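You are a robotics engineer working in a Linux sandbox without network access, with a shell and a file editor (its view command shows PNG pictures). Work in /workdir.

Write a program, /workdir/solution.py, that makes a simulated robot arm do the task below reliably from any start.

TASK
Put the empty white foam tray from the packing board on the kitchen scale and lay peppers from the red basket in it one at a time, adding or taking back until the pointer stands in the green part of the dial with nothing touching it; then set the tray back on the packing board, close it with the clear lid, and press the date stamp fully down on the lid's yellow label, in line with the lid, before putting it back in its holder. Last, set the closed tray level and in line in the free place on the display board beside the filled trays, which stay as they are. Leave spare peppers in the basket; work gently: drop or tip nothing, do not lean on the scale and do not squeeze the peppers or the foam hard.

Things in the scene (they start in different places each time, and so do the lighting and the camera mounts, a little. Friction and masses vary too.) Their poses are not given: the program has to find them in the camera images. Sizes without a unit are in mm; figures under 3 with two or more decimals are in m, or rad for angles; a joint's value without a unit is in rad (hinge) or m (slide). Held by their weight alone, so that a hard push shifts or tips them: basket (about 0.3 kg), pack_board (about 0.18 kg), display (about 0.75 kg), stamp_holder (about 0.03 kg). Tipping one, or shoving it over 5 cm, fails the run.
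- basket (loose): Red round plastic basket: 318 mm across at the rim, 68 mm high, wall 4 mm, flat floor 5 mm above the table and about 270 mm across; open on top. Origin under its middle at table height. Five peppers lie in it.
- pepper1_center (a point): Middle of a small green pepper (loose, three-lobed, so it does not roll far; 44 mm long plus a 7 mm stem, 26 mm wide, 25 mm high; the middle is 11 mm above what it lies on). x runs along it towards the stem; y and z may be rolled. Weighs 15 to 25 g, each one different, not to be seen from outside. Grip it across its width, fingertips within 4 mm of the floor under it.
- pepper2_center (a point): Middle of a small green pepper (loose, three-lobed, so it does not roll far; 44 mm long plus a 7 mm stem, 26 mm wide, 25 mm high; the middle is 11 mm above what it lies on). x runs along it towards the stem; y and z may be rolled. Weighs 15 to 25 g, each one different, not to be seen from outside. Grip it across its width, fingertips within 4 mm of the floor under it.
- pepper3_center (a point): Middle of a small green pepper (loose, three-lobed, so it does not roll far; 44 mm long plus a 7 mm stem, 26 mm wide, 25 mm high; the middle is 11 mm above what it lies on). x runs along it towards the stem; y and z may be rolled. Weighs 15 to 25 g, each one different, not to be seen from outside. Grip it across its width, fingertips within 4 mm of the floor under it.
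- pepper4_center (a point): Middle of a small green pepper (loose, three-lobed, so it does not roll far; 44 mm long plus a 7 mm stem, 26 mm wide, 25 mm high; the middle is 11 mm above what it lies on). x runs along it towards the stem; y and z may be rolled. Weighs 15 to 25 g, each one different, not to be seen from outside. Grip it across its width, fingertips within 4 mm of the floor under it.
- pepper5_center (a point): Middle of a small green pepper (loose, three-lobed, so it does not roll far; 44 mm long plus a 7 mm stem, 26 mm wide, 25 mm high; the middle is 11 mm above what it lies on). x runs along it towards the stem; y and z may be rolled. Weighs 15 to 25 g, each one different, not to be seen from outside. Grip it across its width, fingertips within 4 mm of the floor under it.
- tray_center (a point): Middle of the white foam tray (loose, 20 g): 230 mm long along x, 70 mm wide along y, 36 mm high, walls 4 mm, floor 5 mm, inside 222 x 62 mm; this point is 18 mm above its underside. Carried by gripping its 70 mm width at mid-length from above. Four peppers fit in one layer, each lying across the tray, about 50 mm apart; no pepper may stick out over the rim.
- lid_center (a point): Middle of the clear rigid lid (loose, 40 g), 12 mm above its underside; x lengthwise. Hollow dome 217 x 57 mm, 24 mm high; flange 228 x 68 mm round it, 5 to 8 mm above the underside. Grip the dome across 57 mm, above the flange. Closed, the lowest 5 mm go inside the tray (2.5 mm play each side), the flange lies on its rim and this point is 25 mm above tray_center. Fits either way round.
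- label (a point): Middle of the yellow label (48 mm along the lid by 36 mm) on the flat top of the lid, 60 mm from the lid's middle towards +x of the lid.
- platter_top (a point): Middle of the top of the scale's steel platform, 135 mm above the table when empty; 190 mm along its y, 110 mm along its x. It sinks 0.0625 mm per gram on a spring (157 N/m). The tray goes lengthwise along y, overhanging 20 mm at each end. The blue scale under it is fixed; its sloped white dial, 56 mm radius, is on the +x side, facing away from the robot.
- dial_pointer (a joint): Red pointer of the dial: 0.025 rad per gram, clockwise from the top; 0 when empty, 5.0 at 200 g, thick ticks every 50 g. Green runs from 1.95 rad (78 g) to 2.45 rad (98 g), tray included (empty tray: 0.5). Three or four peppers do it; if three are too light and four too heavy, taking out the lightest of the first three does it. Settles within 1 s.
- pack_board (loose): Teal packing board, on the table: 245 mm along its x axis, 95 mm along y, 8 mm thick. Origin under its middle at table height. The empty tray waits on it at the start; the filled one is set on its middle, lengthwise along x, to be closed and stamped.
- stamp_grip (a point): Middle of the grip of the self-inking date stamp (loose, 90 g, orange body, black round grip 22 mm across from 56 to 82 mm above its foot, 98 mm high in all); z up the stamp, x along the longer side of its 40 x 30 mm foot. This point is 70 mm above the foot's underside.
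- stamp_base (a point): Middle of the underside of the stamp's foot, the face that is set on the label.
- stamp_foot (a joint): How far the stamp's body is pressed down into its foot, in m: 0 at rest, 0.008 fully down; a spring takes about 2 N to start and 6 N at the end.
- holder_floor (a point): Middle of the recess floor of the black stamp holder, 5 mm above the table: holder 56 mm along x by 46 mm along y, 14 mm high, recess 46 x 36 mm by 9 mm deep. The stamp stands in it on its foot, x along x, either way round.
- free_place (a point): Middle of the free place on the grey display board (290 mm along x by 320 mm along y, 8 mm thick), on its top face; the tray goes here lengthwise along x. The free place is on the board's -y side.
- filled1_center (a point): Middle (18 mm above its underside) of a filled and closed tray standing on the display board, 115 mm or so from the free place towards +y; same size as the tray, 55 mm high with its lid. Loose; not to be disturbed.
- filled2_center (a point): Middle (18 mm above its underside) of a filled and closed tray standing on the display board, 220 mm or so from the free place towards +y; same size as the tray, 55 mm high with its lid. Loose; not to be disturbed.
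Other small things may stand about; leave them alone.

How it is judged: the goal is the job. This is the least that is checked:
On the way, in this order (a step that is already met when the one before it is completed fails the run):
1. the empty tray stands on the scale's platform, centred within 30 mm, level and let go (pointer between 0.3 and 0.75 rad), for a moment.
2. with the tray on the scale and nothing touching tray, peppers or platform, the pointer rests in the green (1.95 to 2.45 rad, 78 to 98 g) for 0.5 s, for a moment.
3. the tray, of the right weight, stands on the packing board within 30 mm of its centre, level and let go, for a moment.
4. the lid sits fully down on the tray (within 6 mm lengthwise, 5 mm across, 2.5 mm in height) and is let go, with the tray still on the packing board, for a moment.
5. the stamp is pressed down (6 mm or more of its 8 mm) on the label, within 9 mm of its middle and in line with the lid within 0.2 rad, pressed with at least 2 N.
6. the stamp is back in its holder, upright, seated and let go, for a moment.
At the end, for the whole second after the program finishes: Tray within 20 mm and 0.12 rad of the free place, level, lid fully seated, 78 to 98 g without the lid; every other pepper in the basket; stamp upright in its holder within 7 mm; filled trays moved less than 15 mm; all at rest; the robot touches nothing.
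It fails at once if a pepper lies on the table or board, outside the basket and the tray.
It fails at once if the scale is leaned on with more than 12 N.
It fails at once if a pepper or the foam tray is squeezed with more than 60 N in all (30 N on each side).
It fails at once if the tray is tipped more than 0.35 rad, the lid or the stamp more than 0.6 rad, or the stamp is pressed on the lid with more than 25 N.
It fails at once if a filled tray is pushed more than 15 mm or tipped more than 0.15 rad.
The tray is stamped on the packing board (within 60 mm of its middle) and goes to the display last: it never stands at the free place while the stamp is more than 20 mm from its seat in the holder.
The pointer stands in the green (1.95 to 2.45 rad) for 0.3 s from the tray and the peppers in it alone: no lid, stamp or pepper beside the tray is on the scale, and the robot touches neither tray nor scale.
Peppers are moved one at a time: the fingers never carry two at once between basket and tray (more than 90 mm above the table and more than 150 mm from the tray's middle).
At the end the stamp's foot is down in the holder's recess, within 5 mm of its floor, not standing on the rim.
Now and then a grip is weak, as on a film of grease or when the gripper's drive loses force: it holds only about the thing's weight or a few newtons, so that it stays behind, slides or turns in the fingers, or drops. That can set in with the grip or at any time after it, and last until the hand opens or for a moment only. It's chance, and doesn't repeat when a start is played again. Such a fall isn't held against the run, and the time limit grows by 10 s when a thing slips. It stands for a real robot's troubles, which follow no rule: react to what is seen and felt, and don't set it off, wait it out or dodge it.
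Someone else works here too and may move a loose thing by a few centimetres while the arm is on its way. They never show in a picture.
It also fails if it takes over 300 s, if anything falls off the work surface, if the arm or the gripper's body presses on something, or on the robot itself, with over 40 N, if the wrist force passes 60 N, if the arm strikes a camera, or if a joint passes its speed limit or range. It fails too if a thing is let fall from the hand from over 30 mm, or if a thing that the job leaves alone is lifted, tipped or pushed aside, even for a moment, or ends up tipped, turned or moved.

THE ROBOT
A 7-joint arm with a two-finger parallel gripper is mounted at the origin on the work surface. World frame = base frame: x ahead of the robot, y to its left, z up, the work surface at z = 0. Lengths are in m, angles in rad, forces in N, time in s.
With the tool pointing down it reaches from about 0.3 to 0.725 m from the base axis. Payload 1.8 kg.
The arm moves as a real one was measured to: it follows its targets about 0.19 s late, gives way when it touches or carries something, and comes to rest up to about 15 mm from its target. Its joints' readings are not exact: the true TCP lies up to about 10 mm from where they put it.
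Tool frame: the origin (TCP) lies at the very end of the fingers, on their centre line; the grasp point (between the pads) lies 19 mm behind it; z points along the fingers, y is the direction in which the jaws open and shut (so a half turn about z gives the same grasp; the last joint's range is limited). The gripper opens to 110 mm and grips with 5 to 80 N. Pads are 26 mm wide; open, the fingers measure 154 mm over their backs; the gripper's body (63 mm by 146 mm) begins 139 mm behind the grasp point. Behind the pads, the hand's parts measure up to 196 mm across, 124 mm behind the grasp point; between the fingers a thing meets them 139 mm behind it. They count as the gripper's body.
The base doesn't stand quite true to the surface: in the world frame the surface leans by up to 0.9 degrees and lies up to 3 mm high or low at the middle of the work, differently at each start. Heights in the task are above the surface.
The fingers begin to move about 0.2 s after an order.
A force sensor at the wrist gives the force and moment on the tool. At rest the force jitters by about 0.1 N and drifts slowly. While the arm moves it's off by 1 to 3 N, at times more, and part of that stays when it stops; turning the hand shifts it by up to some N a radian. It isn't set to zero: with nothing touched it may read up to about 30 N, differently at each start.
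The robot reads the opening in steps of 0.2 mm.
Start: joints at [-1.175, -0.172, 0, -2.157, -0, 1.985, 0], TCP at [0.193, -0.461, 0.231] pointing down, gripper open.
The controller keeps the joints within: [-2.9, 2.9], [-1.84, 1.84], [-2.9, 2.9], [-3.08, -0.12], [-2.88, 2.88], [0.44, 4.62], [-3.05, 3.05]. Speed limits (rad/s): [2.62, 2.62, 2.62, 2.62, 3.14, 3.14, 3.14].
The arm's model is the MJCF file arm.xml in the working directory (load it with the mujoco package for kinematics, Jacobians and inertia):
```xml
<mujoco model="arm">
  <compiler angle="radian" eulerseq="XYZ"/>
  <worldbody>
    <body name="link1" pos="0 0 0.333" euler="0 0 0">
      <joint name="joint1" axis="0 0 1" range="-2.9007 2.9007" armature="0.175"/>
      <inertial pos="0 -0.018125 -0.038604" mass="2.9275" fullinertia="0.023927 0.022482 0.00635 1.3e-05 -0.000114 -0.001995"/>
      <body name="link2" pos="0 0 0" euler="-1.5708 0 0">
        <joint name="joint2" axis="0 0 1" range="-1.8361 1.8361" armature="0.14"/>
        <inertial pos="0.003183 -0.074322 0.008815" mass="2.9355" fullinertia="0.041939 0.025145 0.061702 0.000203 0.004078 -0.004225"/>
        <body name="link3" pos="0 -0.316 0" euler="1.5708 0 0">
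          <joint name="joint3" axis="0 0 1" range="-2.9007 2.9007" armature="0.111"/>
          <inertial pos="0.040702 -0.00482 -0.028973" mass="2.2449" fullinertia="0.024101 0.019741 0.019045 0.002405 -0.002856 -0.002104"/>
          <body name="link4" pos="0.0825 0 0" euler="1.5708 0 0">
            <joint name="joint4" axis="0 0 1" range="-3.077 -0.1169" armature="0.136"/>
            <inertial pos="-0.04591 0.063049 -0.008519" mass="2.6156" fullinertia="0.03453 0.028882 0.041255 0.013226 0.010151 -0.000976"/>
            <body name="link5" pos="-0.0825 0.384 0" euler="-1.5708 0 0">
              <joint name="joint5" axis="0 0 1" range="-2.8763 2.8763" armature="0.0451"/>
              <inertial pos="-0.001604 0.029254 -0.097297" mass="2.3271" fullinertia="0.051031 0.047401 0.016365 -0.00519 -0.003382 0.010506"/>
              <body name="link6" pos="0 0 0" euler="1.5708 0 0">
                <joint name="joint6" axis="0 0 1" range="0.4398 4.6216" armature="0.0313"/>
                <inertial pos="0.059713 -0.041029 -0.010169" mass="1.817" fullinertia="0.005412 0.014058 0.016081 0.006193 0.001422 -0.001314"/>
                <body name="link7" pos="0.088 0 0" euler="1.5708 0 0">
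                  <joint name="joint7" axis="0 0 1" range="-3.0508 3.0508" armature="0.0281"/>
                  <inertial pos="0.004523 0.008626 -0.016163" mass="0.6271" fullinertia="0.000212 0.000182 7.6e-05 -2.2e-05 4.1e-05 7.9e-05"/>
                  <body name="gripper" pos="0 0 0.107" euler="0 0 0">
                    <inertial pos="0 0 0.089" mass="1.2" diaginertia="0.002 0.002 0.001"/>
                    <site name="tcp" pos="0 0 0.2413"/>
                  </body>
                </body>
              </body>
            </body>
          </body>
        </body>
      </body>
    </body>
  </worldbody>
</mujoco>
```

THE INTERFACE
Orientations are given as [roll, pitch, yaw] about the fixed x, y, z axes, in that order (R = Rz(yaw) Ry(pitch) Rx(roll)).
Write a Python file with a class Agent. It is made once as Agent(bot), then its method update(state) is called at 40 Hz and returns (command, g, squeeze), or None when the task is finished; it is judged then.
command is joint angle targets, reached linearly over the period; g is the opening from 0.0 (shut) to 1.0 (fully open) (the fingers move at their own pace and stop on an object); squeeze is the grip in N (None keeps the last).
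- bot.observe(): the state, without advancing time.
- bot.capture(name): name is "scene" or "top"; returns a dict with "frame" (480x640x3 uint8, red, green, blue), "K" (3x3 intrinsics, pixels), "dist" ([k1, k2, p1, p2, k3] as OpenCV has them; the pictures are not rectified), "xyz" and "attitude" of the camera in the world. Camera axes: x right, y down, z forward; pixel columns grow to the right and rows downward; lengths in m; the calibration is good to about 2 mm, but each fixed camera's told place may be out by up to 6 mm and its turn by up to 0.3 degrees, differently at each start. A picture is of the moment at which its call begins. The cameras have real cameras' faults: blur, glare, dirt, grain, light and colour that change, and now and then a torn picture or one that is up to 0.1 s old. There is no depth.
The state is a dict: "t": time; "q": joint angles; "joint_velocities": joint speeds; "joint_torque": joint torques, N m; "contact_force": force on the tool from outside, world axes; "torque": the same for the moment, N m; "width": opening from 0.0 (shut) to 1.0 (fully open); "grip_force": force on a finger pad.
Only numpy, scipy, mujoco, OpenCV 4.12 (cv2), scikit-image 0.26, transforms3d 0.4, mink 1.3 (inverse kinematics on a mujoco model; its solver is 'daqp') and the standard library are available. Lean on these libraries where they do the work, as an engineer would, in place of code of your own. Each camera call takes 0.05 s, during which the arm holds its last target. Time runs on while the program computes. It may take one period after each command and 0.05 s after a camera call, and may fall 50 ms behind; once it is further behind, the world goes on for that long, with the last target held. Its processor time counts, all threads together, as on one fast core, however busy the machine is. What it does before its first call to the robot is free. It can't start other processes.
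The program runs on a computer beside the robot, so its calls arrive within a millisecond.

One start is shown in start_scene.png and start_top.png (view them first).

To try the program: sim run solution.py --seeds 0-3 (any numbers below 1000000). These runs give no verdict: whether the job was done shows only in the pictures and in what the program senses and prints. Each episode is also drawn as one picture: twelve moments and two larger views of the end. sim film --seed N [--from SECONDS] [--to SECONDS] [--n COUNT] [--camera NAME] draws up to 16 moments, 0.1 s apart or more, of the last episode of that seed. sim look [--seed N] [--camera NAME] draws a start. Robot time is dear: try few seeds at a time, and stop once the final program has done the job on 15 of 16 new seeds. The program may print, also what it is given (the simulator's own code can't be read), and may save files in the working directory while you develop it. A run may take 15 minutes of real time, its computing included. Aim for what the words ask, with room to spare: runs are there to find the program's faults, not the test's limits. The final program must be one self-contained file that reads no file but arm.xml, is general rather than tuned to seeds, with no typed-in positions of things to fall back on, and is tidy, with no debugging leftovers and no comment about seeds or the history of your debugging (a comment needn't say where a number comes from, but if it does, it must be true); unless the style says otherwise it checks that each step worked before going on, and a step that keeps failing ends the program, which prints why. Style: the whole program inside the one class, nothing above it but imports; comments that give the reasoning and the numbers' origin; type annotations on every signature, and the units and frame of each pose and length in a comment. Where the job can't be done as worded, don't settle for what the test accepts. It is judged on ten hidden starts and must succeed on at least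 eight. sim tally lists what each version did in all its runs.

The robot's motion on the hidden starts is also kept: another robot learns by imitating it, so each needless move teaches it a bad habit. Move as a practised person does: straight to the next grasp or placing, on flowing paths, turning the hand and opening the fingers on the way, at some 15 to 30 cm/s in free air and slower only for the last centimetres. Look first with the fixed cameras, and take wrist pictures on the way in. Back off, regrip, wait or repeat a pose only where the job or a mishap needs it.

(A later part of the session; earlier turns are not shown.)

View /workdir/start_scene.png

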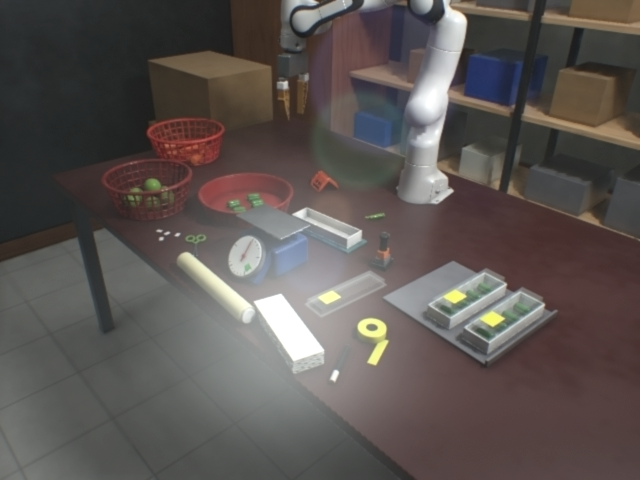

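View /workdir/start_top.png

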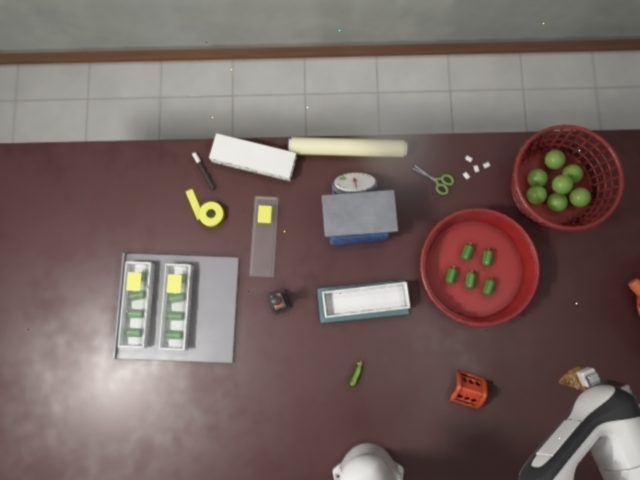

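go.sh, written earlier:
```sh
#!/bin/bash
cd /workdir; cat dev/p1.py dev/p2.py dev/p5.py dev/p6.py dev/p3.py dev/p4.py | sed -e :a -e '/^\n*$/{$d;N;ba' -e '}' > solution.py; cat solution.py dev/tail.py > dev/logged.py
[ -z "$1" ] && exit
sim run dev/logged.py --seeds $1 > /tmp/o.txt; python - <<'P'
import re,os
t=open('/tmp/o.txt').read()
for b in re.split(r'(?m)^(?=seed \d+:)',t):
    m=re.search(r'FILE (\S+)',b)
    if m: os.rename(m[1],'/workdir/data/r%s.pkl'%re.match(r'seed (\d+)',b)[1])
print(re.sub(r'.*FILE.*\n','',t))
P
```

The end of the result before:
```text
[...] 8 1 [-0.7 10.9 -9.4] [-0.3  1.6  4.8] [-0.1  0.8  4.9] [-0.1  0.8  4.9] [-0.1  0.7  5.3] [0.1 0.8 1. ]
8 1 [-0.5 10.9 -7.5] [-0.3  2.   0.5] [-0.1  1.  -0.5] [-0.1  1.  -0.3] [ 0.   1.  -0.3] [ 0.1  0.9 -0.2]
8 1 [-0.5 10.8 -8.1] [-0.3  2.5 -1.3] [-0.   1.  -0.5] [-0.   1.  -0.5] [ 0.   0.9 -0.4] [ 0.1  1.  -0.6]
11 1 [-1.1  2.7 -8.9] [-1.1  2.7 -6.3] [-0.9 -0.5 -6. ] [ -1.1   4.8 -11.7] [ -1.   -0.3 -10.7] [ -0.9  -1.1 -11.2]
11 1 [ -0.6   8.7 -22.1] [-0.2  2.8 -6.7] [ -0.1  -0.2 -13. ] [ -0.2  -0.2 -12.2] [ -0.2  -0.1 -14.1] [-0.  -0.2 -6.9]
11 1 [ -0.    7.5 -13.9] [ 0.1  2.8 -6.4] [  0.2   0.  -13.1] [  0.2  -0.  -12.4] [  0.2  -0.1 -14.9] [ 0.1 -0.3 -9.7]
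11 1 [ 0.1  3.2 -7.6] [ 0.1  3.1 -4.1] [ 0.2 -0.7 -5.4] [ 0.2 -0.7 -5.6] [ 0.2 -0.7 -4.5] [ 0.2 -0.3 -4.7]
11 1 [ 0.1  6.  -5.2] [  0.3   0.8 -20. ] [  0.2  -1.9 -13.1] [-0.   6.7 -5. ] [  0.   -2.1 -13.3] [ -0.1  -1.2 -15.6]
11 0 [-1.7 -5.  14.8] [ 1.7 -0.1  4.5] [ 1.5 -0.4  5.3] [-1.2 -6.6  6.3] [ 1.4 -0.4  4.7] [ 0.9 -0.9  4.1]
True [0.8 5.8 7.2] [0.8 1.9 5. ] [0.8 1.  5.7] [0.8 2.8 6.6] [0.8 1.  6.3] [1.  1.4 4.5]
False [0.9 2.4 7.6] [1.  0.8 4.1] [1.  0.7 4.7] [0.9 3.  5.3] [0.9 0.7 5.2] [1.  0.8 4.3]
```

```bash
cd /workdir/dev && cat go.sh && cat p1.py p2.py p5.py
```

```bash
cd /workdir/dev && cat p6.py; cat tail.py; cat ed.py
```

```bash
cd /workdir/dev && cat p3.py
```

```bash
cd /workdir/dev && cat p4.py; cat rl.py v.py
```

```text
#!/bin/bash
cd /workdir; cat dev/p1.py dev/p2.py dev/p5.py dev/p6.py dev/p3.py dev/p4.py | sed -e :a -e '/^\n*$/{$d;N;ba' -e '}' > solution.py; cat solution.py dev/tail.py > dev/logged.py
python dev/lint.py || exit
[ -z "$1" ] && exit
sim run dev/logged.py --seeds $1 > /tmp/o.txt; python - <<'P'
import re,os,shutil
t=open('/tmp/o.txt').read()
for b in re.split(r'(?m)^(?=seed \d+:)',t):
    m=re.search(r'FILE (\S+)',b)
    if m: d='/workdir/data/r%s'%re.match(r'seed (\d+)',b)[1]; shutil.rmtree(d,True); os.rename(m[1],d)
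print(re.sub(r'.*FILE.*\n','',t))
P
from collections import Counter, deque
from collections.abc import Callable, Generator
from dataclasses import dataclass, field, replace
from operator import attrgetter
from typing import Any

import cv2
import mink
import mujoco
import numpy as np
from numpy import ndarray
from scipy.optimize import least_squares, minimize
from scipy.special import expit
from transforms3d.euler import euler2mat


class Agent:
    """Weighs peppers into a foam tray, closes it, stamps it and puts it on display.

    Units are m, rad, s and N; weights are in g. Other units are named where they occur.

    Frames:
      table  the world frame, tilted and raised so that the work surface is z = 0.
             Every position is in this frame unless its comment names another.
      own    fixed to a thing: origin in the middle of its underside, z up.
      tool   origin at the fingertips, z along the fingers, y along the jaws' travel.
    A "pose" is [x, y, z, yaw] (m, rad; table frame) of an upright thing's own frame, or of
    the tool frame pointing straight down.

    The lid has 2.5 mm of play, while cameras, joint readings and table are each out by about
    10 mm. So one Kalman filter estimates all those errors from what the job shows anyway: the
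    things seen by both cameras, the hand seen while it grips, and the heights felt by touch.

    The job is a generator that yields once per control period. It only queues strokes, and
    `update` follows them, so the job can look and think while the arm is moving.
    """

    # Sizes from the task (m; heights above the table or above the thing's own underside).
    BOARD_TOP = 0.008
    PLATTER_TOP = 0.135
    FLOOR = 0.005  # thickness of the floor of basket, tray and stamp holder alike
    TRAY_HEIGHT = 0.036
    LID_SEAT = 0.031  # closed lid's underside above the tray's: the rim less the 5 mm skirt
    LID_HEIGHT = 0.024
    LABEL_OFFSET = 0.060
    STROKE = 0.110  # the jaws' full opening
    SINK = 0.0625e-3  # m per g, the platter's spring
    DIAL_GAIN = 0.025  # rad per g
    GREEN = (78.0, 98.0)  # g
    TRAY_GRAMS = 20.0
    # Fitted to pictures: the pointer's hub (m, scale's frame) and the dial's lean from upright (rad).
    DIAL_HUB = np.array([0.1083, 0.0, 0.066])
    DIAL_LEAN = 0.70
    # The tray's pose in the frame of each thing it is set on. The free place is 115 mm beside the
    # first filled tray, which pictures show about 5 mm off the display's middle.
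    TRAY_PLACES = {"scale": (0, 0, PLATTER_TOP, np.pi / 2), "board": (0, 0, BOARD_TOP, 0),
                   "display": (0, -0.110, BOARD_TOP, 0)}
    SLOTS = (-0.024, 0.024, -0.072, 0.072)  # m along the tray; inner ones first, for its balance

    # Layout of the calibration vector: each camera's shift (m) and turn (rad), the joints'
    # zero errors (rad), and the table's roll, pitch (rad) and height (m); world axes.
    CAMERA = {"top": slice(0, 6), "scene": slice(6, 12)}
    JOINTS = slice(12, 19)
    TABLE = slice(19, 22)
    # Prior spreads, about half the bounds that the task states.
    PRIOR = np.r_[([0.003] * 3 + [0.0035] * 3) * 2, [0.003] * 4, [0.005] * 3, 0.008, 0.008, 0.002]
    # The joints' zero errors (rad) as the filter finds them on average on this arm.
    USUAL = np.r_[np.zeros(12), 0.002, 0.007, -0.002, -0.002, 0.021, 0.005, 0.009, np.zeros(3)]
    PIVOT = np.array([0.51, 0.0, 0.0])  # m, world: middle of the reach, where TABLE applies
    EXACT = (0.0002,) * 4  # m, rad: prior spread of a pose that is as good as known
    AREA = np.array([0.45, 0.0, 0.0, 0.0])  # pose and half size (m) of the part of the table
    AREA_SPAN = np.array([0.31, 0.65])  # that is searched: all that is ahead and within reach
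    BLUR = 0.9  # pixels, the cameras' blur as seen on thin lines
    FOUND = 0.4  # share of its edges that a thing must show to count as seen
    # (inner, outer): things that lie in or on another's solid, which must not count as hiding them.
    NESTED = {("lid", "tray"), ("label", "tray"), ("pepper", "tray"), ("pepper", "scale"),
              ("tray", "scale"), ("holder", "stand"), ("stamp", "stand")}

    # The arm's response, fitted to logged moves: springs and dampers at the joints (N m/rad,
    # N m s/rad) and at the flange (N/m, N m/rad; N s/m, N m s/rad), dry friction (N m), steady
    # loads at the joints (N m) and the flange (N), and the delay (s) of a command's effect.
    JOINT_SPRING = np.diag([42.0, 30, 50, 25.5, 35, 25, 10])
    JOINT_DAMPER = np.diag([6.0, 7.4, 5.7, 5.6, 3.8, 1.9, 1.2])
    FLANGE_SPRING = np.diag([400.0] * 3 + [15.0] * 3)
    FLANGE_DAMPER = np.diag([35.4] * 3 + [1.95] * 3)
    FRICTION = np.array([0.83, 1.06, 0.65, 0.91, 0.89, 0.77, 0.35])
    JOINT_LOAD = np.array([0.30, -0.91, 0.20, 0.41, 0.12, 0.04, 0.0])
    FLANGE_LOAD = np.array([-1.24, -0.15, -1.53])
    DELAY = 0.092
    PERIOD = 0.025  # s

    CRUISE, CLIMB = 0.25, 0.19  # m/s in free air: across, and up or down
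    SETTLE, CREEP = 0.04, 0.016  # m/s for the last millimetres: to a known height, and into contact
    CLEARANCE = 0.014  # m kept over things in the way
    ROUNDING = 0.012  # m of extra height, which lets an arc's corners be round
    OVERSHOOT = 0.007  # m below its expected height that a support is still felt for
    SPIN = 1.5  # rad/s, the hand's turning: half the last joint's limit
    RAMP = 0.45  # s to gather or lose speed, which keeps accelerations under 0.1 g
    @dataclass
    class Grip:
        """How a kind of thing is gripped."""

        size: tuple[float, float]  # its length and width (m)
        width: float  # m, the opening read on it; the soft pads give 1 to 4 mm
        height: float  # m, the fingertips above its underside
        opening: float  # m, to come down with
        slack: float  # m to open by on letting go
        squeeze: float  # N; for foam and peppers half or less of the 30 N that they bear

    GRIPS = {"tray": Grip((0.230, 0.070), 0.069, 0.007, 0.100, 0.014, 15.0),
             "pepper": Grip((0.058, 0.026), 0.023, 0.0015, 0.040, 0.010, 12.0),
             "lid": Grip((0.228, 0.068), 0.055, 0.011, 0.085, 0.020, 20.0),
             "stamp": Grip((0.040, 0.030), 0.022, 0.057, 0.065, 0.022, 40.0)}

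    class Mishap(Exception):
        """Something did not go as planned; the message says what."""

    class LeftBehind(Mishap):
        """A mishap after which everything is still where it was known to be."""

    @dataclass
    class Shape:
        """What a thing looks like (m, own frame)."""

        edges: ndarray  # (n, 2, 3): middle and half extent of short pieces of visible edge
        solids: list = field(default_factory=list)  # opaque boxes, (low corner, high corner)
        sides: list = field(default_factory=list)  # more edges, which only show from the side
        posts: list = field(default_factory=list)  # upright cylinders, (radius, bottom, top)

    @dataclass
    class Picture:
        """A camera picture and the robot's readings at that moment."""

        camera: str
        pixels: ndarray  # float RGB, 0 to 255
        q: ndarray  # rad
        opening: float  # m
        grain: float  # grey levels per pixel: gradients weaker than this are mostly noise
        directions: ndarray | None = None  # see edge_directions

    @dataclass
    class Fit:
        """A shape fitted to pictures."""

        pose: ndarray
        support: float  # share of the unhidden edges that were found, 0 to 1

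    @dataclass(eq=False)
    class Stroke:
        """A straight move. Strokes that overlap in time add up to a flowing path."""

        start: float  # s
        span: float  # s that it would take at full speed
        ramp: float  # s to gather and to lose that speed
        step: ndarray  # [x, y, z, yaw] (m, rad; table frame)

        @property
        def end(self) -> float:
            """When (s) it is over."""
            return self.start + self.span + self.ramp

    @dataclass
    class Held:
        """The thing between the fingers."""

        kind: str
        offset: ndarray  # its pose in the upright frame at the tool
        width: float  # m, the jaws' opening on it
        q: ndarray  # rad, the joint readings when it was gripped
        level: float  # m, the height of what it then lay on
        refuge: ndarray  # the tool pose at which to put it down after a mishap
        slipped: bool = False  # whether the grip has been felt to weaken

    @dataclass(eq=False)
    class Packed:
        """A pepper in the tray."""

        place: ndarray  # its pose in the tray's frame
        grams: float | None = None  # None until the dial has shown it

    def __init__(self, bot: Any) -> None:
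        self.bot = bot
        self.model = mujoco.MjModel.from_xml_path("arm.xml")
        self.data = mujoco.MjData(self.model)
        self.configuration = mink.Configuration(self.model)
        self.reach_task = mink.FrameTask("tcp", "site", position_cost=1.0, orientation_cost=0.5)
        # The spare degree of freedom goes to keeping joint 3 at zero: elbow straight up.
        self.elbow_task = mink.PostureTask(self.model, cost=np.eye(7)[2])
        self.elbow_task.set_target(np.zeros(7))
        self.limits = [mink.ConfigurationLimit(self.model, min_distance_from_limits=0.08)]
        self.shapes = self.make_shapes()

        self.calibration = self.USUAL.copy()
        self.information = np.diag(self.PRIOR ** -2.0)  # inverse of the calibration's covariance
        self.cameras: dict[str, tuple] = {}  # told position (m), axes (world frame) and intrinsics
        self.first: dict[str, Agent.Picture] = {}  # each camera's first picture
        self.poses: dict[str, ndarray] = {}  # where things stand, or stood before they were gripped
        self.lid_home = np.zeros(4)  # the lid's first pose
        self.lid_on_tray = np.zeros(4)  # its pose in the tray's frame, once it is seated
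        self.spares: list[ndarray] = []  # poses of the peppers in the basket
        self.strays: list[ndarray] = []  # poses of peppers that have fallen elsewhere
        self.packed: list[Agent.Packed] = []
        self.reading = self.TRAY_GRAMS  # g, the tray's weight as last read
        self.weighed = self.stamped = self.floor_felt = False
        self.dial_dazzles = False  # whether glare hides the pointer from the scene camera
        self.held: Agent.Held | None = None
        self.opening, self.squeeze = self.STROKE, 15.0  # m, N
        self.last_opening = self.STROKE  # m, the opening last come down with
        self.next_opening: tuple[float, float] | None = None  # when (s) to go to which opening (m)

        self.state = bot.observe()
        self.configuration.update(self.state["q"] + self.calibration[self.JOINTS])
        self.clock = 0.0  # s, the strokes' time, which the arm follows DELAY late
        self.origin = self.tool_pose()  # the pose to which the strokes add up
        self.strokes: list[Agent.Stroke] = []
        self.path: deque = deque(maxlen=12)  # the latest times, joint angles and speeds asked for
        self.ease = np.zeros(7)  # rad, a fading offset that starts each path where the arm really is
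        self.trim = np.zeros(7)  # rad, integrated tracking error
        self.forces: deque = deque(maxlen=24)  # recent wrist force readings (N, world axes)
        self.unloaded = 0.0  # N, the upward reading just before the last touch
        self.job = self.run()

    def update(self, state: dict) -> tuple[ndarray, float, float] | None:
        """Advance the job by one period and return the command, or None when it is over."""
        before, self.state = self.state["t"], state
        self.forces.append(state["contact_force"])
        try:
            next(self.job)
        except StopIteration:
            return None
        except self.Mishap as mishap:
            print(f"Giving up: {mishap}.")
            return None
        self.state = self.bot.observe()  # looking takes time
        # After a long think the strokes go on where they were, instead of jumping ahead.
        self.clock += np.clip(self.state["t"] - before, self.PERIOD, 3 * self.PERIOD)
        if self.next_opening and self.clock >= self.next_opening[0]:
            self.opening, self.next_opening = self.next_opening[1], None
        return self.servo(), self.opening / self.STROKE, self.squeeze

    # ------------------------------------------------------------------ the job

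    def run(self) -> Generator:
        """Do whichever step is due, again after a mishap, but not for ever."""
        yield from self.survey()
        tries: Counter = Counter()
        trouble = "its result does not last"
        while step := self.step_due():
            tries[step] += 1
            if tries[step] > 6:
                raise self.Mishap(f"{step.__name__} keeps failing: {trouble}")
            try:
                yield from step()
            except self.Mishap as mishap:
                trouble = str(mishap)
                print(f"{self.state['t']:.1f} s, {step.__name__}: {trouble}.")
                yield from self.recover(isinstance(mishap, self.LeftBehind))
        print(f"Done: {len(self.packed)} peppers, {self.reading:.1f} g with the tray.")

    def step_due(self) -> Callable[[], Generator] | None:
        """The next step, judged from how things stand, since a fall can undo earlier work."""
        if not self.weighed:
            return self.fill_tray if self.tray_on("scale") else self.put_tray_on_scale
        if "stand" not in self.poses:
            return self.put_stamp_away
        if not self.stamped and not self.tray_on("board"):
            return self.put_tray_on_board
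        if not self.closed:
            return self.close_tray
        if not self.stamped:
            return self.stamp_label
        return None if self.tray_on("display") else self.put_tray_on_display

    def tray_on(self, base: str) -> bool:
        """Whether the tray stands in its place on the scale, the board or the display."""
        x, y, z, yaw = self.relative(self.compose(self.poses[base], self.TRAY_PLACES[base]), self.poses["tray"])
        distance, angle = (0.010, 0.06) if base == "display" else (0.020, 0.25)  # m, rad
        return np.hypot(x, y) < distance and abs(z) < 0.02 and abs(self.nearest(yaw, 0)) < angle

    def put_tray_on_scale(self) -> Generator:
        """Set the tray on the platter; the next look at the dial checks it."""
        yield from self.pick("tray")
        # The platter's spring is far too soft to feel, so it is met by height alone.
< truncated lines 296-585 >
...l[0])
        yaw = self.nearest(goal[3], 0.75 * self.destination()[3] + 0.25 * bearing, period)
        if abs(yaw - bearing) > 2.7:  # joint 7 ends at 3.05 rad
            yaw = self.nearest(yaw, bearing, period)
        return np.r_[goal[:3], yaw]

    def still_there(self, name: str, height: float) -> Generator[None, None, bool]:
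        """Glance at a thing just before coming down to it, in case someone has moved it.

        It is in the way from `height` (m) above the move's end. If it has moved, the arm stops,
        its new pose is noted and the answer is False.
        """
        yield from self.arrive(height + 0.05)  # 50 mm is enough to look and brake in
        if self.in_place(name, [self.capture("scene")]):
            return True
        self.brake()
        yield from self.arrive()
        before = self.poses[name]
        yield from self.relocate(name, self.capture_both(3))
        if self.apart(self.poses[name], before) < 0.007:  # a false alarm, and the older view was clearer
            self.poses[name] = before
        elif name == "basket" or (self.held and self.held.kind == "lid"):
            raise self.Mishap(f"the {name} has been moved")  # the arm hides what must be seen anew
        return False

    def grip(self, kind: str) -> Generator[None, None, list[Picture]]:
        """Finish the move, close on a thing and check that it is firmly there.

        The hand is then at rest, so it is looked at for the calibration; returns those pictures.
        """
        grip = self.GRIPS[kind]
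        while any(stroke.end > self.clock + 0.08 for stroke in self.strokes):  # the fingers start 0.2 s late
            yield from self.tick()
        for _ in range(3):
            self.opening, self.next_opening = 0.0, None
            widths = deque([self.STROKE], 4)
            for _ in range(60):
                yield from self.tick()
                widths.append(self.width())
                if np.ptp(widths) < 0.0005 and widths[-1] < grip.width + 0.006:
                    break
            yield from self.arrive()
            if abs(self.width() - grip.width) > 0.007:
                raise self.Mishap(f"the fingers closed to {1000 * self.width():.0f} mm, not on the {kind}")
            pictures = self.capture_both()
            self.fit(pictures, "hand", np.zeros(4), True, 4 if self.floor_felt else 8, self.EXACT)
            yield
            if not self.grip_is_weak():
                return pictures
            yield from self.open_by(0.006)
        raise self.Mishap(f"the grip on the {kind} stays weak")

    def hold(self, kind: str, pose: ndarray) -> None:
        """Note that the thing that lay at a pose is now in the hand."""
        tool = self.tool_pose()
        x, _, z, yaw = self.relative(tool, pose)
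        # The jaws have centred it and, unless it is round, squared it.
        offset = np.array([x, 0, z, yaw if kind == "stamp" else self.nearest(0, yaw)])
        self.held = self.Held(kind, offset, self.width(), self.state["q"], pose[2], tool)

    def width(self) -> float:
        """The jaws' present opening (m)."""
        return self.state["width"] * self.STROKE

    def grip_is_weak(self) -> bool:
        """Whether the pads press far less than they were told to."""
        return self.state["grip_force"] < 0.6 * self.squeeze

    def held_pose(self) -> ndarray:
        """The present pose of the held thing."""
        return self.compose(self.tool_pose(), self.held.offset)

    def holding_at(self, place: ndarray, period: float = np.pi) -> ndarray:
        """The tool pose that has the held thing at the pose `place`, give or take `period` (rad)."""
        goal = self.turned_least(place - [0, 0, 0, self.held.offset[3]], period)
        return self.compose(goal, self.held.offset * [-1, -1, -1, 0])

    def set_down_on(self, base: str, spot: Any, above: float,
                    period: float = np.pi) -> Generator[None, None, float]:
        """Carry the held thing to `spot`, a pose in the frame of `base`, and lower it until it rests.

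        It feels its way from `above` (m) over the spot; returns how far (m) too high it stopped.
        """
        for glance in (True, False):
            slipped = self.held.slipped
            goal = self.holding_at(self.compose(self.poses[base], spot), period)
            margin = above + 0.015 * slipped  # a thing that has slipped may hang lower
            slow = self.come_down(goal, margin)
            if glance:
                if (yield from self.still_there(base, margin + self.OVERSHOOT)) and self.held.slipped == slipped:
                    break
                self.brake()
        height = (yield from self.feel(slow)) - goal[2]
        if base == "board" and not self.held.slipped and abs(height) < 0.004:
            self.learn_height(self.BOARD_TOP - self.held.level, self.held.q)
        return height

    def insert(self, base: str, spot: ndarray, depth: float, period: float) -> Generator:
        """Set the held thing into a recess `depth` (m) deep, at `spot` in the frame of `base`.

        If it stops on the rim, the places round about are tried, a little over its play away.
        """
        heights = [(yield from self.set_down_on(base, spot, depth + 0.003, period))]
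        if heights[0] < 0.45 * depth:
            return
        if self.held.slipped and self.held.kind == "lid":
            raise self.Mishap("the lid has slipped in the fingers")
        goal = self.holding_at(self.compose(self.poses[base], spot), period)
        axes = self.turn([0, 0, self.poses[base][3]])
        for x, y in ((1, 0), (-1, 0), (0, 1), (0, -1), (1, 1), (-1, 1), (-1, -1), (1, -1)):
            if max(heights) - heights[0] > 0.6 * depth:  # this is the rim, so the first try was in
                x = y = 0
            above = heights[0] + depth + 0.002
            self.rise(goal[2] + above)
            yield from self.arrive()
            shift = np.r_[axes @ [0.0035 * x, 0.0035 * y, 0], 0]
            heights.append((yield from self.touch_down(goal + shift, above)))
            if heights[-1] < max(0.45 * depth, max(heights) - 0.6 * depth):
                return
        raise self.Mishap(f"the {self.held.kind} does not go into the {base}")

    def release(self, level: float) -> Generator[None, None, ndarray]:
        """Let go of the held thing over a support `level` (m) high; returns the pose it is left at."""
        pose, slack = self.held_pose(), self.GRIPS[self.held.kind].slack
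        pose[2], self.held = level, None
        yield from self.open_by(slack)
        return pose

    def open_by(self, slack: float) -> Generator:
        """Open the jaws by `slack` (m) and wait until they nearly have."""
        self.opening = min(self.width() + slack, self.STROKE)
        for _ in range(40):
            yield
            if self.width() > self.opening - 0.003:
                return

    # ------------------------------------------------------------------ mishaps

    def recover(self, nothing_moved: bool) -> Generator:
        """Stop, put down what is held and, unless `nothing_moved`, stand back and take stock."""
        self.next_opening = None
        if self.bumped():
            self.halt()
            self.queue([0, 0, 0.015, 0], 0.1, 0.2)
        else:
            self.brake()
        while self.moving():
            yield
        if self.held:
            yield from self.put_back()
        elif self.opening == 0:
            yield from self.open_by(0.012)
        if nothing_moved:
            if self.width() < 0.02:  # the fingers have shut above the thing: open them before going down
                yield from self.open_by(self.last_opening - self.width())
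            return
        # Drawn in to 0.32 m from the base, the arm hides none of the work from the top camera.
        here = self.destination()
        self.travel(np.r_[here[:2] * 0.32 / np.linalg.norm(here[:2]), max(here[2], 0.16), here[3]], opening=0.1)
        while self.moving():
            yield
        for tries_left in (2, 1, 0):
            try:
                yield from self.take_stock(self.capture_both(3))
                return
            except self.Mishap:
                if not tries_left:
                    raise
            yield from self.pause(0.5)  # things may still be rolling

    def put_back(self) -> Generator:
        """Return the held thing to where it can safely stand, and let go."""
        held = self.held
        held.slipped = True  # nothing more is to be made of a weak grip now
        gap = np.linalg.norm((self.destination() - held.refuge)[:3])
        try:
            if gap > 0.001:
                self.travel(held.refuge, min(gap, 0.02), self.SETTLE)
                yield from self.arrive()
        except self.Mishap:  # it has fallen, or it met its support early
            self.halt()
        if self.held:
            level = held.refuge[2] + held.offset[2]
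            pose = yield from self.release(level)
            if held.kind in self.poses:
                self.poses[held.kind] = pose
            elif held.kind == "stamp":
                self.poses["stand"] = self.poses.pop("holder")

    def take_stock(self, pictures: list[Picture]) -> Generator:
        """Find every loose thing again, wherever it has got to."""
        for name in ("display", "basket"):
            yield from self.relocate(name, pictures)
        filled = [(self.compose(self.poses["display"], [0, 0.06, 0, 0]), 0.145, 0.11)]
        try:
            yield from self.relocate("tray", pictures)
        except self.Mishap:
            del self.poses["tray"]
            heights = [self.BOARD_TOP, self.PLATTER_TOP - self.SINK * self.reading]
            self.poses["tray"] = yield from self.find(pictures, "tray", heights, filled)
        if self.poses["tray"][2] < 0.05:
            self.poses["tray"][2] = self.ground_under(self.poses["tray"])
        yield from self.relocate("board", pictures)
        yield from self.find_lid(pictures, filled)
        yield from self.find_stamp_again(pictures)
        if not self.closed:
            self.count_peppers(pictures[0])
            if not self.weighed and not self.strays and self.tray_on("scale"):
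                self.check_scale(pictures)

    def ground_under(self, pose: ndarray) -> float:
        """The height (m) of the board or the table under a pose."""
        return self.BOARD_TOP * (not self.outside(pose[:3], self.taken("board", "display")))

    def find_lid(self, pictures: list[Picture], taken: list) -> Generator:
        """Find the lid: seated, where it lay, or fallen on the table or askew on the tray."""
        if self.closed and self.lid_misfit(pictures) < self.LID_TOLERANCE:
            return
        if not self.closed and self.in_place("lid", pictures):
            return
        on_rim = self.poses["tray"][2] + self.TRAY_HEIGHT
        lid = yield from self.find(pictures, "lid", [0, on_rim], taken)
        lid[2] = max(lid[2], self.ground_under(lid))
        self.note_closed(lid)
        if self.apart(lid, self.poses["tray"]) > 0.004 or self.lid_misfit(pictures) > 0.004:
            self.poses["lid"] = lid

    def find_stamp_again(self, pictures: list[Picture]) -> Generator:
        """Find the stamp: in its holder, or standing where it fell."""
        home = self.poses.pop("stand" if "stand" in self.poses else "holder")
        self.poses.pop("stamp", None)
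        seen = yield from self.find_stamp(pictures, "stand", home, 0.05)
        if seen.support > 0.45:
            self.poses["stand"] = seen.pose
            return
        self.poses["holder"] = home
        yield from self.relocate("holder", pictures)
        fits, middle = [], (home + self.poses["tray"]) / 2
        for height in (0, self.poses["tray"][2] + self.height_of("tray")):
            fits.append((yield from self.find_stamp(pictures, "stamp", np.r_[middle[:2], height, 0], 0.2)))
        seen = max(fits, key=attrgetter("support"))
        if seen.support < 0.45:
            raise self.Mishap("the stamp is nowhere to be seen upright")
        self.poses["stamp"] = seen.pose

    def count_peppers(self, top: Picture) -> None:
        """Sort the five peppers into spare, packed and stray ones."""
        tray, before = self.poses["tray"], self.packed
        self.spares, self.packed, self.strays = [], [], []
        self.look_in_basket(top)
        for place in self.peppers_in_tray(top):
            if self.sticks_out(place):  # it leans on the rim, so its middle is about 15 mm up
                self.strays.append(self.compose(tray, place + [0, 0, 0.015, 0]))
            else:
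                known = [old.grams for old in before if abs(old.place[0] - place[0]) < 0.012]
                self.packed.append(self.Packed(place, known[0] if known else None))
        if len(self.spares) + len(self.packed) + len(self.strays) < 5:
            # Green things that were on the table from the start are not ours.
            others = self.find_peppers(self.first["top"], self.AREA, self.AREA_SPAN)
            ours = self.spares + self.strays + [self.compose(tray, pepper.place) for pepper in self.packed]
            known = self.project("top", np.reshape(others + ours, (-1, 4))[:, :3])
            for pose in self.find_peppers(top, self.AREA, self.AREA_SPAN):
                new = np.linalg.norm(known - self.project("top", pose[:3]), axis=1).min(initial=99) > 8  # pixels
                if new and self.allowed(pose[:3], self.taken("display")):
                    self.strays.append(self.on_support(pose))
        if len(self.spares) + len(self.packed) + len(self.strays) < 5:
            raise self.Mishap("a pepper is missing")
        self.weighed &= len(self.packed) == len(before) and not self.strays

    def on_support(self, pose: ndarray) -> ndarray:
        """A pose seen from above at table height, slid along the line of sight onto what is there."""
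        eye, _ = self.camera_frame("top")
        platter = self.PLATTER_TOP - self.SINK * self.reading
        high, low = (eye + (pose[:3] - eye) * (1 - z / eye[2]) for z in (platter, self.ground_under(pose)))
        return np.r_[low if self.outside(high, self.taken("scale")) else high, pose[3]]

    def peppers_in_tray(self, top: Picture) -> list[ndarray]:
        """The poses, in the tray's frame, of the peppers seen in it."""
        tray = self.poses["tray"]
        places = [self.relative(tray, pose) for pose in self.find_peppers(top, tray + [0, 0, self.FLOOR, 0], 0.115)
                  if self.in_full_view(top, pose)]
        return [place for place in places if abs(place[0]) < 0.115 and abs(place[1]) < 0.035]

    @staticmethod
    def sticks_out(place: ndarray) -> bool:
        """Whether a pepper at a pose in the tray's frame reaches out over the tray's walls."""
        extent = 0.012 + 0.010 * abs(np.array([np.cos(place[3]), np.sin(place[3])]))
        return bool((abs(place[:2]) + extent > [0.116, 0.036]).any())
```

```text
    # ------------------------------------------------------------------ motion

    @staticmethod
    def progress(time: Any, span: float, ramp: float) -> Any:
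        """Share done of a stroke that would take `span` at full speed, with smooth ramps (all s)."""
        since = np.array([time, time - span])
        ramping = since.clip(0, ramp)
        covered = ramping / 2 - ramp / (2 * np.pi) * np.sin(np.pi * ramping / ramp) + (since - ramp).clip(0)
        return (covered[0] - covered[1]) / span

    def reference(self, time: float) -> ndarray:
        """The tool pose that the strokes ask for at a time (s)."""
        return self.origin + sum(stroke.step * self.progress(time - stroke.start, stroke.span, stroke.ramp)
                                 for stroke in self.strokes)

    def destination(self) -> ndarray:
        """The tool pose at which the strokes end."""
        return self.origin + sum(stroke.step for stroke in self.strokes)

    def moving(self) -> bool:
        """Whether the arm is still following a stroke."""
        return bool(self.strokes)

    def queue(self, step: Any, span: float, ramp: float = RAMP, delay: float = 0.0) -> None:
        """Add a stroke by `step` ([x, y, z, yaw]; m, rad; table frame); times in s."""
        self.strokes.append(self.Stroke(self.clock + delay, max(span, 0.01), ramp, np.array(step, float)))

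    def brake(self, ramp: float = 0.25) -> None:
        """Drop the strokes and come to rest within `ramp` (s)."""
        here = self.reference(self.clock)
        step = (self.reference(self.clock + 0.001) - here) / 0.001 * ramp
        self.origin, self.strokes = here - step / 2, []
        self.queue(step, ramp, ramp, -ramp)

    def halt(self) -> None:
        """Drop the strokes and stay where the tool really is, as after touching something."""
        self.origin, self.strokes = self.tool_pose(), []
        self.path.clear()
        self.forces.extend([self.state["contact_force"]] * self.forces.maxlen)  # no bump any more

    def servo(self) -> ndarray:
        """Joint targets (rad) that make the soft, sticky arm follow the strokes closely."""
        for stroke in list(self.strokes):
            if self.clock > stroke.end + self.DELAY:
                self.origin = self.origin + stroke.step
                self.strokes.remove(stroke)
        origin, table = self.table_frame()
        pose = self.reference(self.clock)
        self.reach_task.set_target(mink.SE3.from_rotation_and_translation(
            mink.SO3.from_matrix(table @ euler2mat(np.pi, 0, pose[3])), origin + table @ pose[:3]))
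        for _ in range(2):
            step = mink.solve_ik(self.configuration, [self.reach_task, self.elbow_task], 1.0, "daqp",
                                 1e-5, limits=self.limits)
            self.configuration.integrate_inplace(step, 1.0)
        q = self.configuration.q - self.calibration[self.JOINTS]
        if not self.path:
            self.ease = self.state["q"] - q
            self.path.append((self.clock - self.PERIOD, self.state["q"], np.zeros(7)))
        if self.moving():
            self.ease *= 0.9
        q += self.ease

        _, _, jacobian = self.tool_frame(q)
        rate = (self.reference(self.clock + 0.01) - self.reference(self.clock - 0.01)) / 0.02
        speeds = np.linalg.solve(np.vstack([jacobian, np.eye(7)[2]]), [*rate[:3], 0, 0, rate[3], 0])
        accelerations = (speeds - self.path[-1][2]) / (self.clock - self.path[-1][0])
        self.path.append((self.clock, q, speeds))
        times, angles, _ = zip(*self.path)
        error = [np.interp(self.clock - self.DELAY, times, joint) for joint in np.transpose(angles)] - self.state["q"]
        error = error.clip(-0.02, 0.02)  # rad; with the cap on the trim this bounds any push
        self.trim = (self.trim + 2.0 * self.PERIOD * error).clip(-0.015, 0.015)

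        # Lead the path by the stretch that the arm's springs need to beat inertia, damping and
        # friction; only nine tenths of the friction, since too much would make the arm hunt.
        inertial = np.zeros(7)
        mujoco.mj_forward(self.model, self.data)
        mujoco.mj_mulM(self.model, self.data, inertial, accelerations)
        urge = (speeds + self.PERIOD * accelerations) / 0.01 + error / 0.002
        mujoco.mj_jacBody(self.model, self.data, jacobian[:3], jacobian[3:], self.model.body("gripper").id)
        torque = (inertial + (self.JOINT_DAMPER + jacobian.T @ self.FLANGE_DAMPER @ jacobian) @ speeds
                  + self.JOINT_LOAD + self.FLANGE_LOAD @ jacobian[:3] + 0.9 * self.FRICTION * np.tanh(urge))
        stretch = np.linalg.solve(self.JOINT_SPRING + jacobian.T @ self.FLANGE_SPRING @ jacobian, torque)
        return q + stretch + 0.5 * error + self.trim

    def height_of(self, name: str) -> float:
        """How tall (m) a thing stands above its own underside."""
        closed_tray = self.LID_SEAT + self.LID_HEIGHT
        return {"scale": self.PLATTER_TOP, "tray": closed_tray if self.closed else self.TRAY_HEIGHT,
                "lid": self.LID_HEIGHT, "stand": 0.103, "stamp": 0.098, "holder": 0.014, "pepper": 0.025,
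                "display": self.BOARD_TOP + closed_tray}[name]

    def skyline(self, points: ndarray) -> ndarray:
        """Height (m) of whatever stands within 15 mm of points (m), apart from the thing held."""
        margin, heights = 0.015, np.zeros(points.shape[:-1])
        # Half length, y from and y to (m, own frame). The scale's body juts out beyond its
        # platter, and only the filled side of the display is in the way.
        blocks = {"scale": (0.075, -0.095, 0.095), "display": (0.145, -0.040, 0.160),
                  "tray": (0.115, -0.035, 0.035), "lid": (0.114, -0.034, 0.034),
                  **dict.fromkeys(("stand", "stamp", "holder"), (0.028, -0.023, 0.023))}
        for name, (length, low, high) in blocks.items():
            if self.standing(name):
                pose = self.poses[name]
                x, y, _ = np.moveaxis((points - pose[:3]) @ self.turn([0, 0, pose[3]]), -1, 0)
                over = (abs(x) < length + margin) & (y > low - margin) & (y < high + margin)
                heights = np.maximum(heights, over * (pose[2] + self.height_of(name)))
        radius = np.linalg.norm((points - self.poses["basket"][:3])[..., :2], axis=-1)
        basket = np.where(radius < 0.135 - margin, 0.030, 0.068)  # peppers, then the rim
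        return np.maximum(heights, basket * (radius < 0.159 + margin))

    def standing(self, name: str) -> bool:
        """Whether a thing is at its noted pose, and not in the hand."""
        return name in self.poses and not (self.held and self.held.kind == name)

    def rise(self, height: float) -> None:
        """Queue a move straight up to a fingertip height (m)."""
        step = max(height - self.destination()[2], 0)
        self.queue([0, 0, step, 0], step / self.CLIMB, self.RAMP if step > 0.02 else 0.2)

    def travel(self, goal: ndarray, creep: float = 0.0, speed: float = CREEP,
               opening: float | None = None) -> float:
        """Queue one flowing arc, up, across and down, to the tool pose `goal`.

        The three strokes overlap as much as the things in the way allow. The last `creep` m are
        done at `speed` (m/s); returns the time (s) from which only that slow part is left.
        The jaws go to `opening` (m) once they have risen clear of what they last held.
        """
        start = self.destination()
        if self.apart(start, goal) < 0.008:  # already there: never rise just to creep down again
            creep = min(creep, max(start[2] - goal[2], 0))
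        end = goal + [0, 0, creep, 0]
        across = (end - start) * [1, 1, 0, 1]
        span = max(self.apart(end, start) / self.CRUISE, abs(across[3]) / self.SPIN, 0.01)
        # The underside of the fingers and of what they hold (m, upright frame at the tool).
        pad = max(self.opening, self.width()) / 2
        underside = np.array([(x, side * (pad + back), z) for x in (-0.013, 0.013) for side in (-1, 1)
                              for back, z in ((0, 0), (0.02, 0.03), (0.043, 0.08))])
        if self.held:
            outline = self.outline(*self.GRIPS[self.held.kind].size, 0)[:, 0]
            outline = outline @ self.turn([0, 0, self.held.offset[3]]).T
            underside = np.vstack([underside, outline + self.held.offset[:3]])
        times = np.linspace(0, span + self.RAMP, 40)
        shares = self.progress(times, span, self.RAMP)
        sweep = self.apart(end, start) + 0.1 * abs(across[3])  # m, roughly, of the outermost part
        swept = np.array([underside @ self.turn([0, 0, pose[3]]).T + [*pose[:2], 0]
                          for pose in start + shares[:, None] * across])
        needed = (self.skyline(swept).clip(self.BOARD_TOP) - underside[:, 2]).max(1) + self.CLEARANCE
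        # Clearance is needed from 1 mm past either end, unless the move is a mere correction.
        underway = (np.minimum(shares, 1 - shares) * sweep > 0.001) & (sweep > 0.012)
        times, needed = times[underway], needed[underway]
        apex = max(start[2], end[2], needed.max(initial=-1) + self.ROUNDING)

        def overlap(low: float, times: ndarray) -> tuple[float, float]:
            """Span of the climb from `low` (m) and the head start it needs for `needed` at `times` (s)."""
            climb = max((apex - low) / self.CLIMB, 0.01)
            moments = np.linspace(0, climb + self.RAMP, 30)
            reached = np.interp(needed, low + (apex - low + 1e-6) * self.progress(moments, climb, self.RAMP), moments)
            return climb, float((reached - times).max(initial=0))

        up, head_start = overlap(start[2], times)
        down, lag = overlap(end[2], span + self.RAMP - times)  # the same, run backwards
        finish = max(head_start + span + lag, up, down + (up + self.RAMP / 2) * (apex > start[2])) + self.RAMP
        self.queue([0, 0, apex - start[2], 0], up)
        self.queue(across, span, delay=head_start)
        self.queue([0, 0, end[2] - apex, 0], down, delay=finish - down - self.RAMP)
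        if opening is not None:
            self.next_opening = self.clock + head_start, opening
        if creep:
            self.queue([0, 0, -creep, 0], creep / speed, 0.15, finish - 0.15)
        return self.clock + finish + self.DELAY

    def bumped(self) -> bool:
        """Whether the hand has just met something; moving alone swings the reading by about 4 N."""
        forces = np.array(self.forces)
        push = forces[-2:].mean(0) - np.median(forces, 0)
        return max(np.hypot(*push[:2]), push[2]) > 6

    def tick(self) -> Generator:
        """Let one period pass, watching for a bump and for a failing grip."""
        yield
        if self.moving() and self.bumped():
            raise self.Mishap("the hand bumped into something")
        held = self.held
        if held and self.grip_is_weak():
            lifted = np.linalg.norm((self.tool_pose() - self.tool_pose(held.q))[:3])
            if self.width() < held.width - 0.009:
                self.held = None
                raise self.Mishap(f"the {held.kind} slipped from the fingers")
            if lifted < 0.004 and not held.slipped:  # barely off its support: a new grip is cheap
                raise self.LeftBehind(f"the grip on the {held.kind} went weak")
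            held.slipped = True

    def pause(self, duration: float) -> Generator:
        """Let `duration` (s) pass."""
        until = self.state["t"] + duration
        while self.state["t"] < until:
            yield from self.tick()

    def arrive(self, within: float = 0.0) -> Generator:
        """Wait until the strokes are done, or the tool is `within` (m) of their end."""
        while self.moving() and np.linalg.norm((self.destination() - self.reference(self.clock))[:3]) >= within:
            yield from self.tick()

    def come_down(self, goal: ndarray, above: float) -> float:
        """Queue a move to `above` (m) over a tool pose, then slowly on past it; returns when (s)."""
        return self.travel(goal - [0, 0, self.OVERSHOOT, 0], above + self.OVERSHOOT)

    def feel(self, slow: float) -> Generator[None, None, float]:
        """Stop at the first touch after the time `slow` (s); returns the fingertips' height (m)."""
        while self.clock < slow + 0.05:
            yield from self.tick()
        self.unloaded = np.median(np.array(self.forces)[-5:, 2])
        while self.moving():
            yield
            earlier, latest = np.array(self.forces)[-2:, 2] - self.unloaded
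            if latest > 3 or min(earlier, latest) > 1.6:  # N; at this speed it jitters by 0.5 N
                break
        self.halt()
        if self.held and self.width() < self.held.width - 0.009:
            yield from self.tick()  # reports the loss
        return self.origin[2]

    def touch_down(self, goal: ndarray, above: float) -> Generator[None, None, float]:
        """Feel down to a tool pose from `above` (m) over it; returns how far (m) too high it stopped."""
        return (yield from self.feel(self.come_down(goal, above))) - goal[2]

    def learn_height(self, rise: float, since: ndarray | None = None) -> None:
        """Kalman update from a touch: the fingertips are `rise` (m) above the table.

        If joint readings `since` (rad) are given, `rise` counts from where they were then instead.
        """
        start, misses = self.calibration, []
        for nudge in 1e-5 * np.eye(len(start) + 1, len(start), -1):  # the first row is no nudge
            self.calibration = start + nudge
            misses.append(self.tool_pose()[2] - rise - (0 if since is None else self.tool_pose(since)[2]))
        slopes, spread = (np.array(misses[1:]) - misses[0]) / 1e-5, 0.0003  # m, a touch's scatter
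        information = self.information + np.outer(slopes, slopes) / spread ** 2
        self.calibration = start
        self.recalibrate(start - np.linalg.solve(information, slopes) * misses[0] / spread ** 2, information)



import pickle, time, os, threading
_Base = Agent
class Agent(_Base):
    def __init__(s, bot):
        s.L = []; s.PICS = []; s.EV = []; s.TT = []; s.wk = None; np.set_printoptions(suppress=True)
        class B:
            observe = staticmethod(bot.observe)
            def capture(_, n):
                r = bot.capture(n); s.PICS[-1]['shots'].append(r); return r
        super().__init__(B())
    def capture(s, camera, frames=1):
        import sys
        s.PICS.append(dict(cam=camera, st=s.bot.observe(), shots=[], why=sys._getframe(2 if sys._getframe(1).f_code.co_name=='capture_both' else 1).f_code.co_name, moving=s.moving(), cal=s.calibration.copy(),
             poses={k: v.copy() for k, v in s.poses.items()}, held=s.held and (s.held.kind, s.held.offset.copy()), spares=list(s.spares)))
        return super().capture(camera, frames)
    def ev(s, *a): s.EV.append('%.1f ' % s.state['t'] + ' '.join(str(np.round(x, 2)) if not isinstance(x, str) else x for x in a))
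    def fit(s, pictures, name, pose, *a, **k):
        r = super().fit(pictures, name, pose, *a, **k)
        if s.L: s.ev('fit', name, '+'.join(p.camera for p in pictures), (r.pose - s.poses.get(name, pose)) * 1e3, r.support)
        return r
    def read_pointer(s, p):
        r = super().read_pointer(p); s.ev('dial', p.camera, r); return r
    def hold(s, name, *a):
        super().hold(name, *a); s.ev('GRIP', name, s.held.width * 1e3, s.state['grip_force'], s.held.offset[:3] * 1e3, s.tool_pose()[3])
    def in_place(s, name, p):
        r = super().in_place(name, p); s.ev('in_place', name, str(r))
        if not r: print('  # %.1f not in place: %s' % (s.state['t'], name))
        return r
    def set_down_on(s, base, *a):
        r = yield from super().set_down_on(base, *a); s.ev('TOUCH', base, r * 1e3); s.TT.append('%s %.1f' % (base, r * 1e3)); return r
    def lid_misfit(s, p):
        r = super().lid_misfit(p); s.TT.append('(label %.1f)' % (r * 1e3)); return r
    def touch_down(s, *a):
        r = yield from super().touch_down(*a); s.ev('TOUCH', r * 1e3); s.TT.append('%.1f' % (r * 1e3)); return r
    def update(s, st):
        t = time.process_time()
        try: r = super().update(st)
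        except Exception:
            import traceback; print(traceback.format_exc()); r = None
        s.L.append((st, r, s.reference(s.clock - s.DELAY), s.tool_pose(), time.process_time() - t))
        if s.held and s.held.slipped and s.wk is not s.held: s.wk = s.held; print('  # %.1f weak %s' % (st['t'], s.held.kind))
        if r is None:
            print('  # touch', ', '.join(s.TT))
            s.capture('top', 3); s.capture('scene', 3)
            fn = '/workdir/data/r_%d' % (time.time() * 1e6); os.mkdir(fn)
            for i, p in enumerate(s.PICS):
                for j, x in enumerate(p['shots']): cv2.imwrite(f'{fn}/{i}_{j}.png', x.pop('frame'))
            pickle.dump(dict(L=s.L, PICS=s.PICS, EV=s.EV), open(fn + '/log.pkl', 'wb')); print('FILE', fn)
        return r
def rep(fn,*pairs):
    s=open(fn).read()
    for a,b in zip(pairs[::2],pairs[1::2]):
        if isinstance(a,tuple):
            i=s.index(a[0]); j=s.index(a[1],i) if a[1] else len(s); s=s[:i]+b+s[j:]
        else:
            assert s.count(a)==1,(s.count(a),a); s=s.replace(a,b)
    open(fn,'w').write(s)
```

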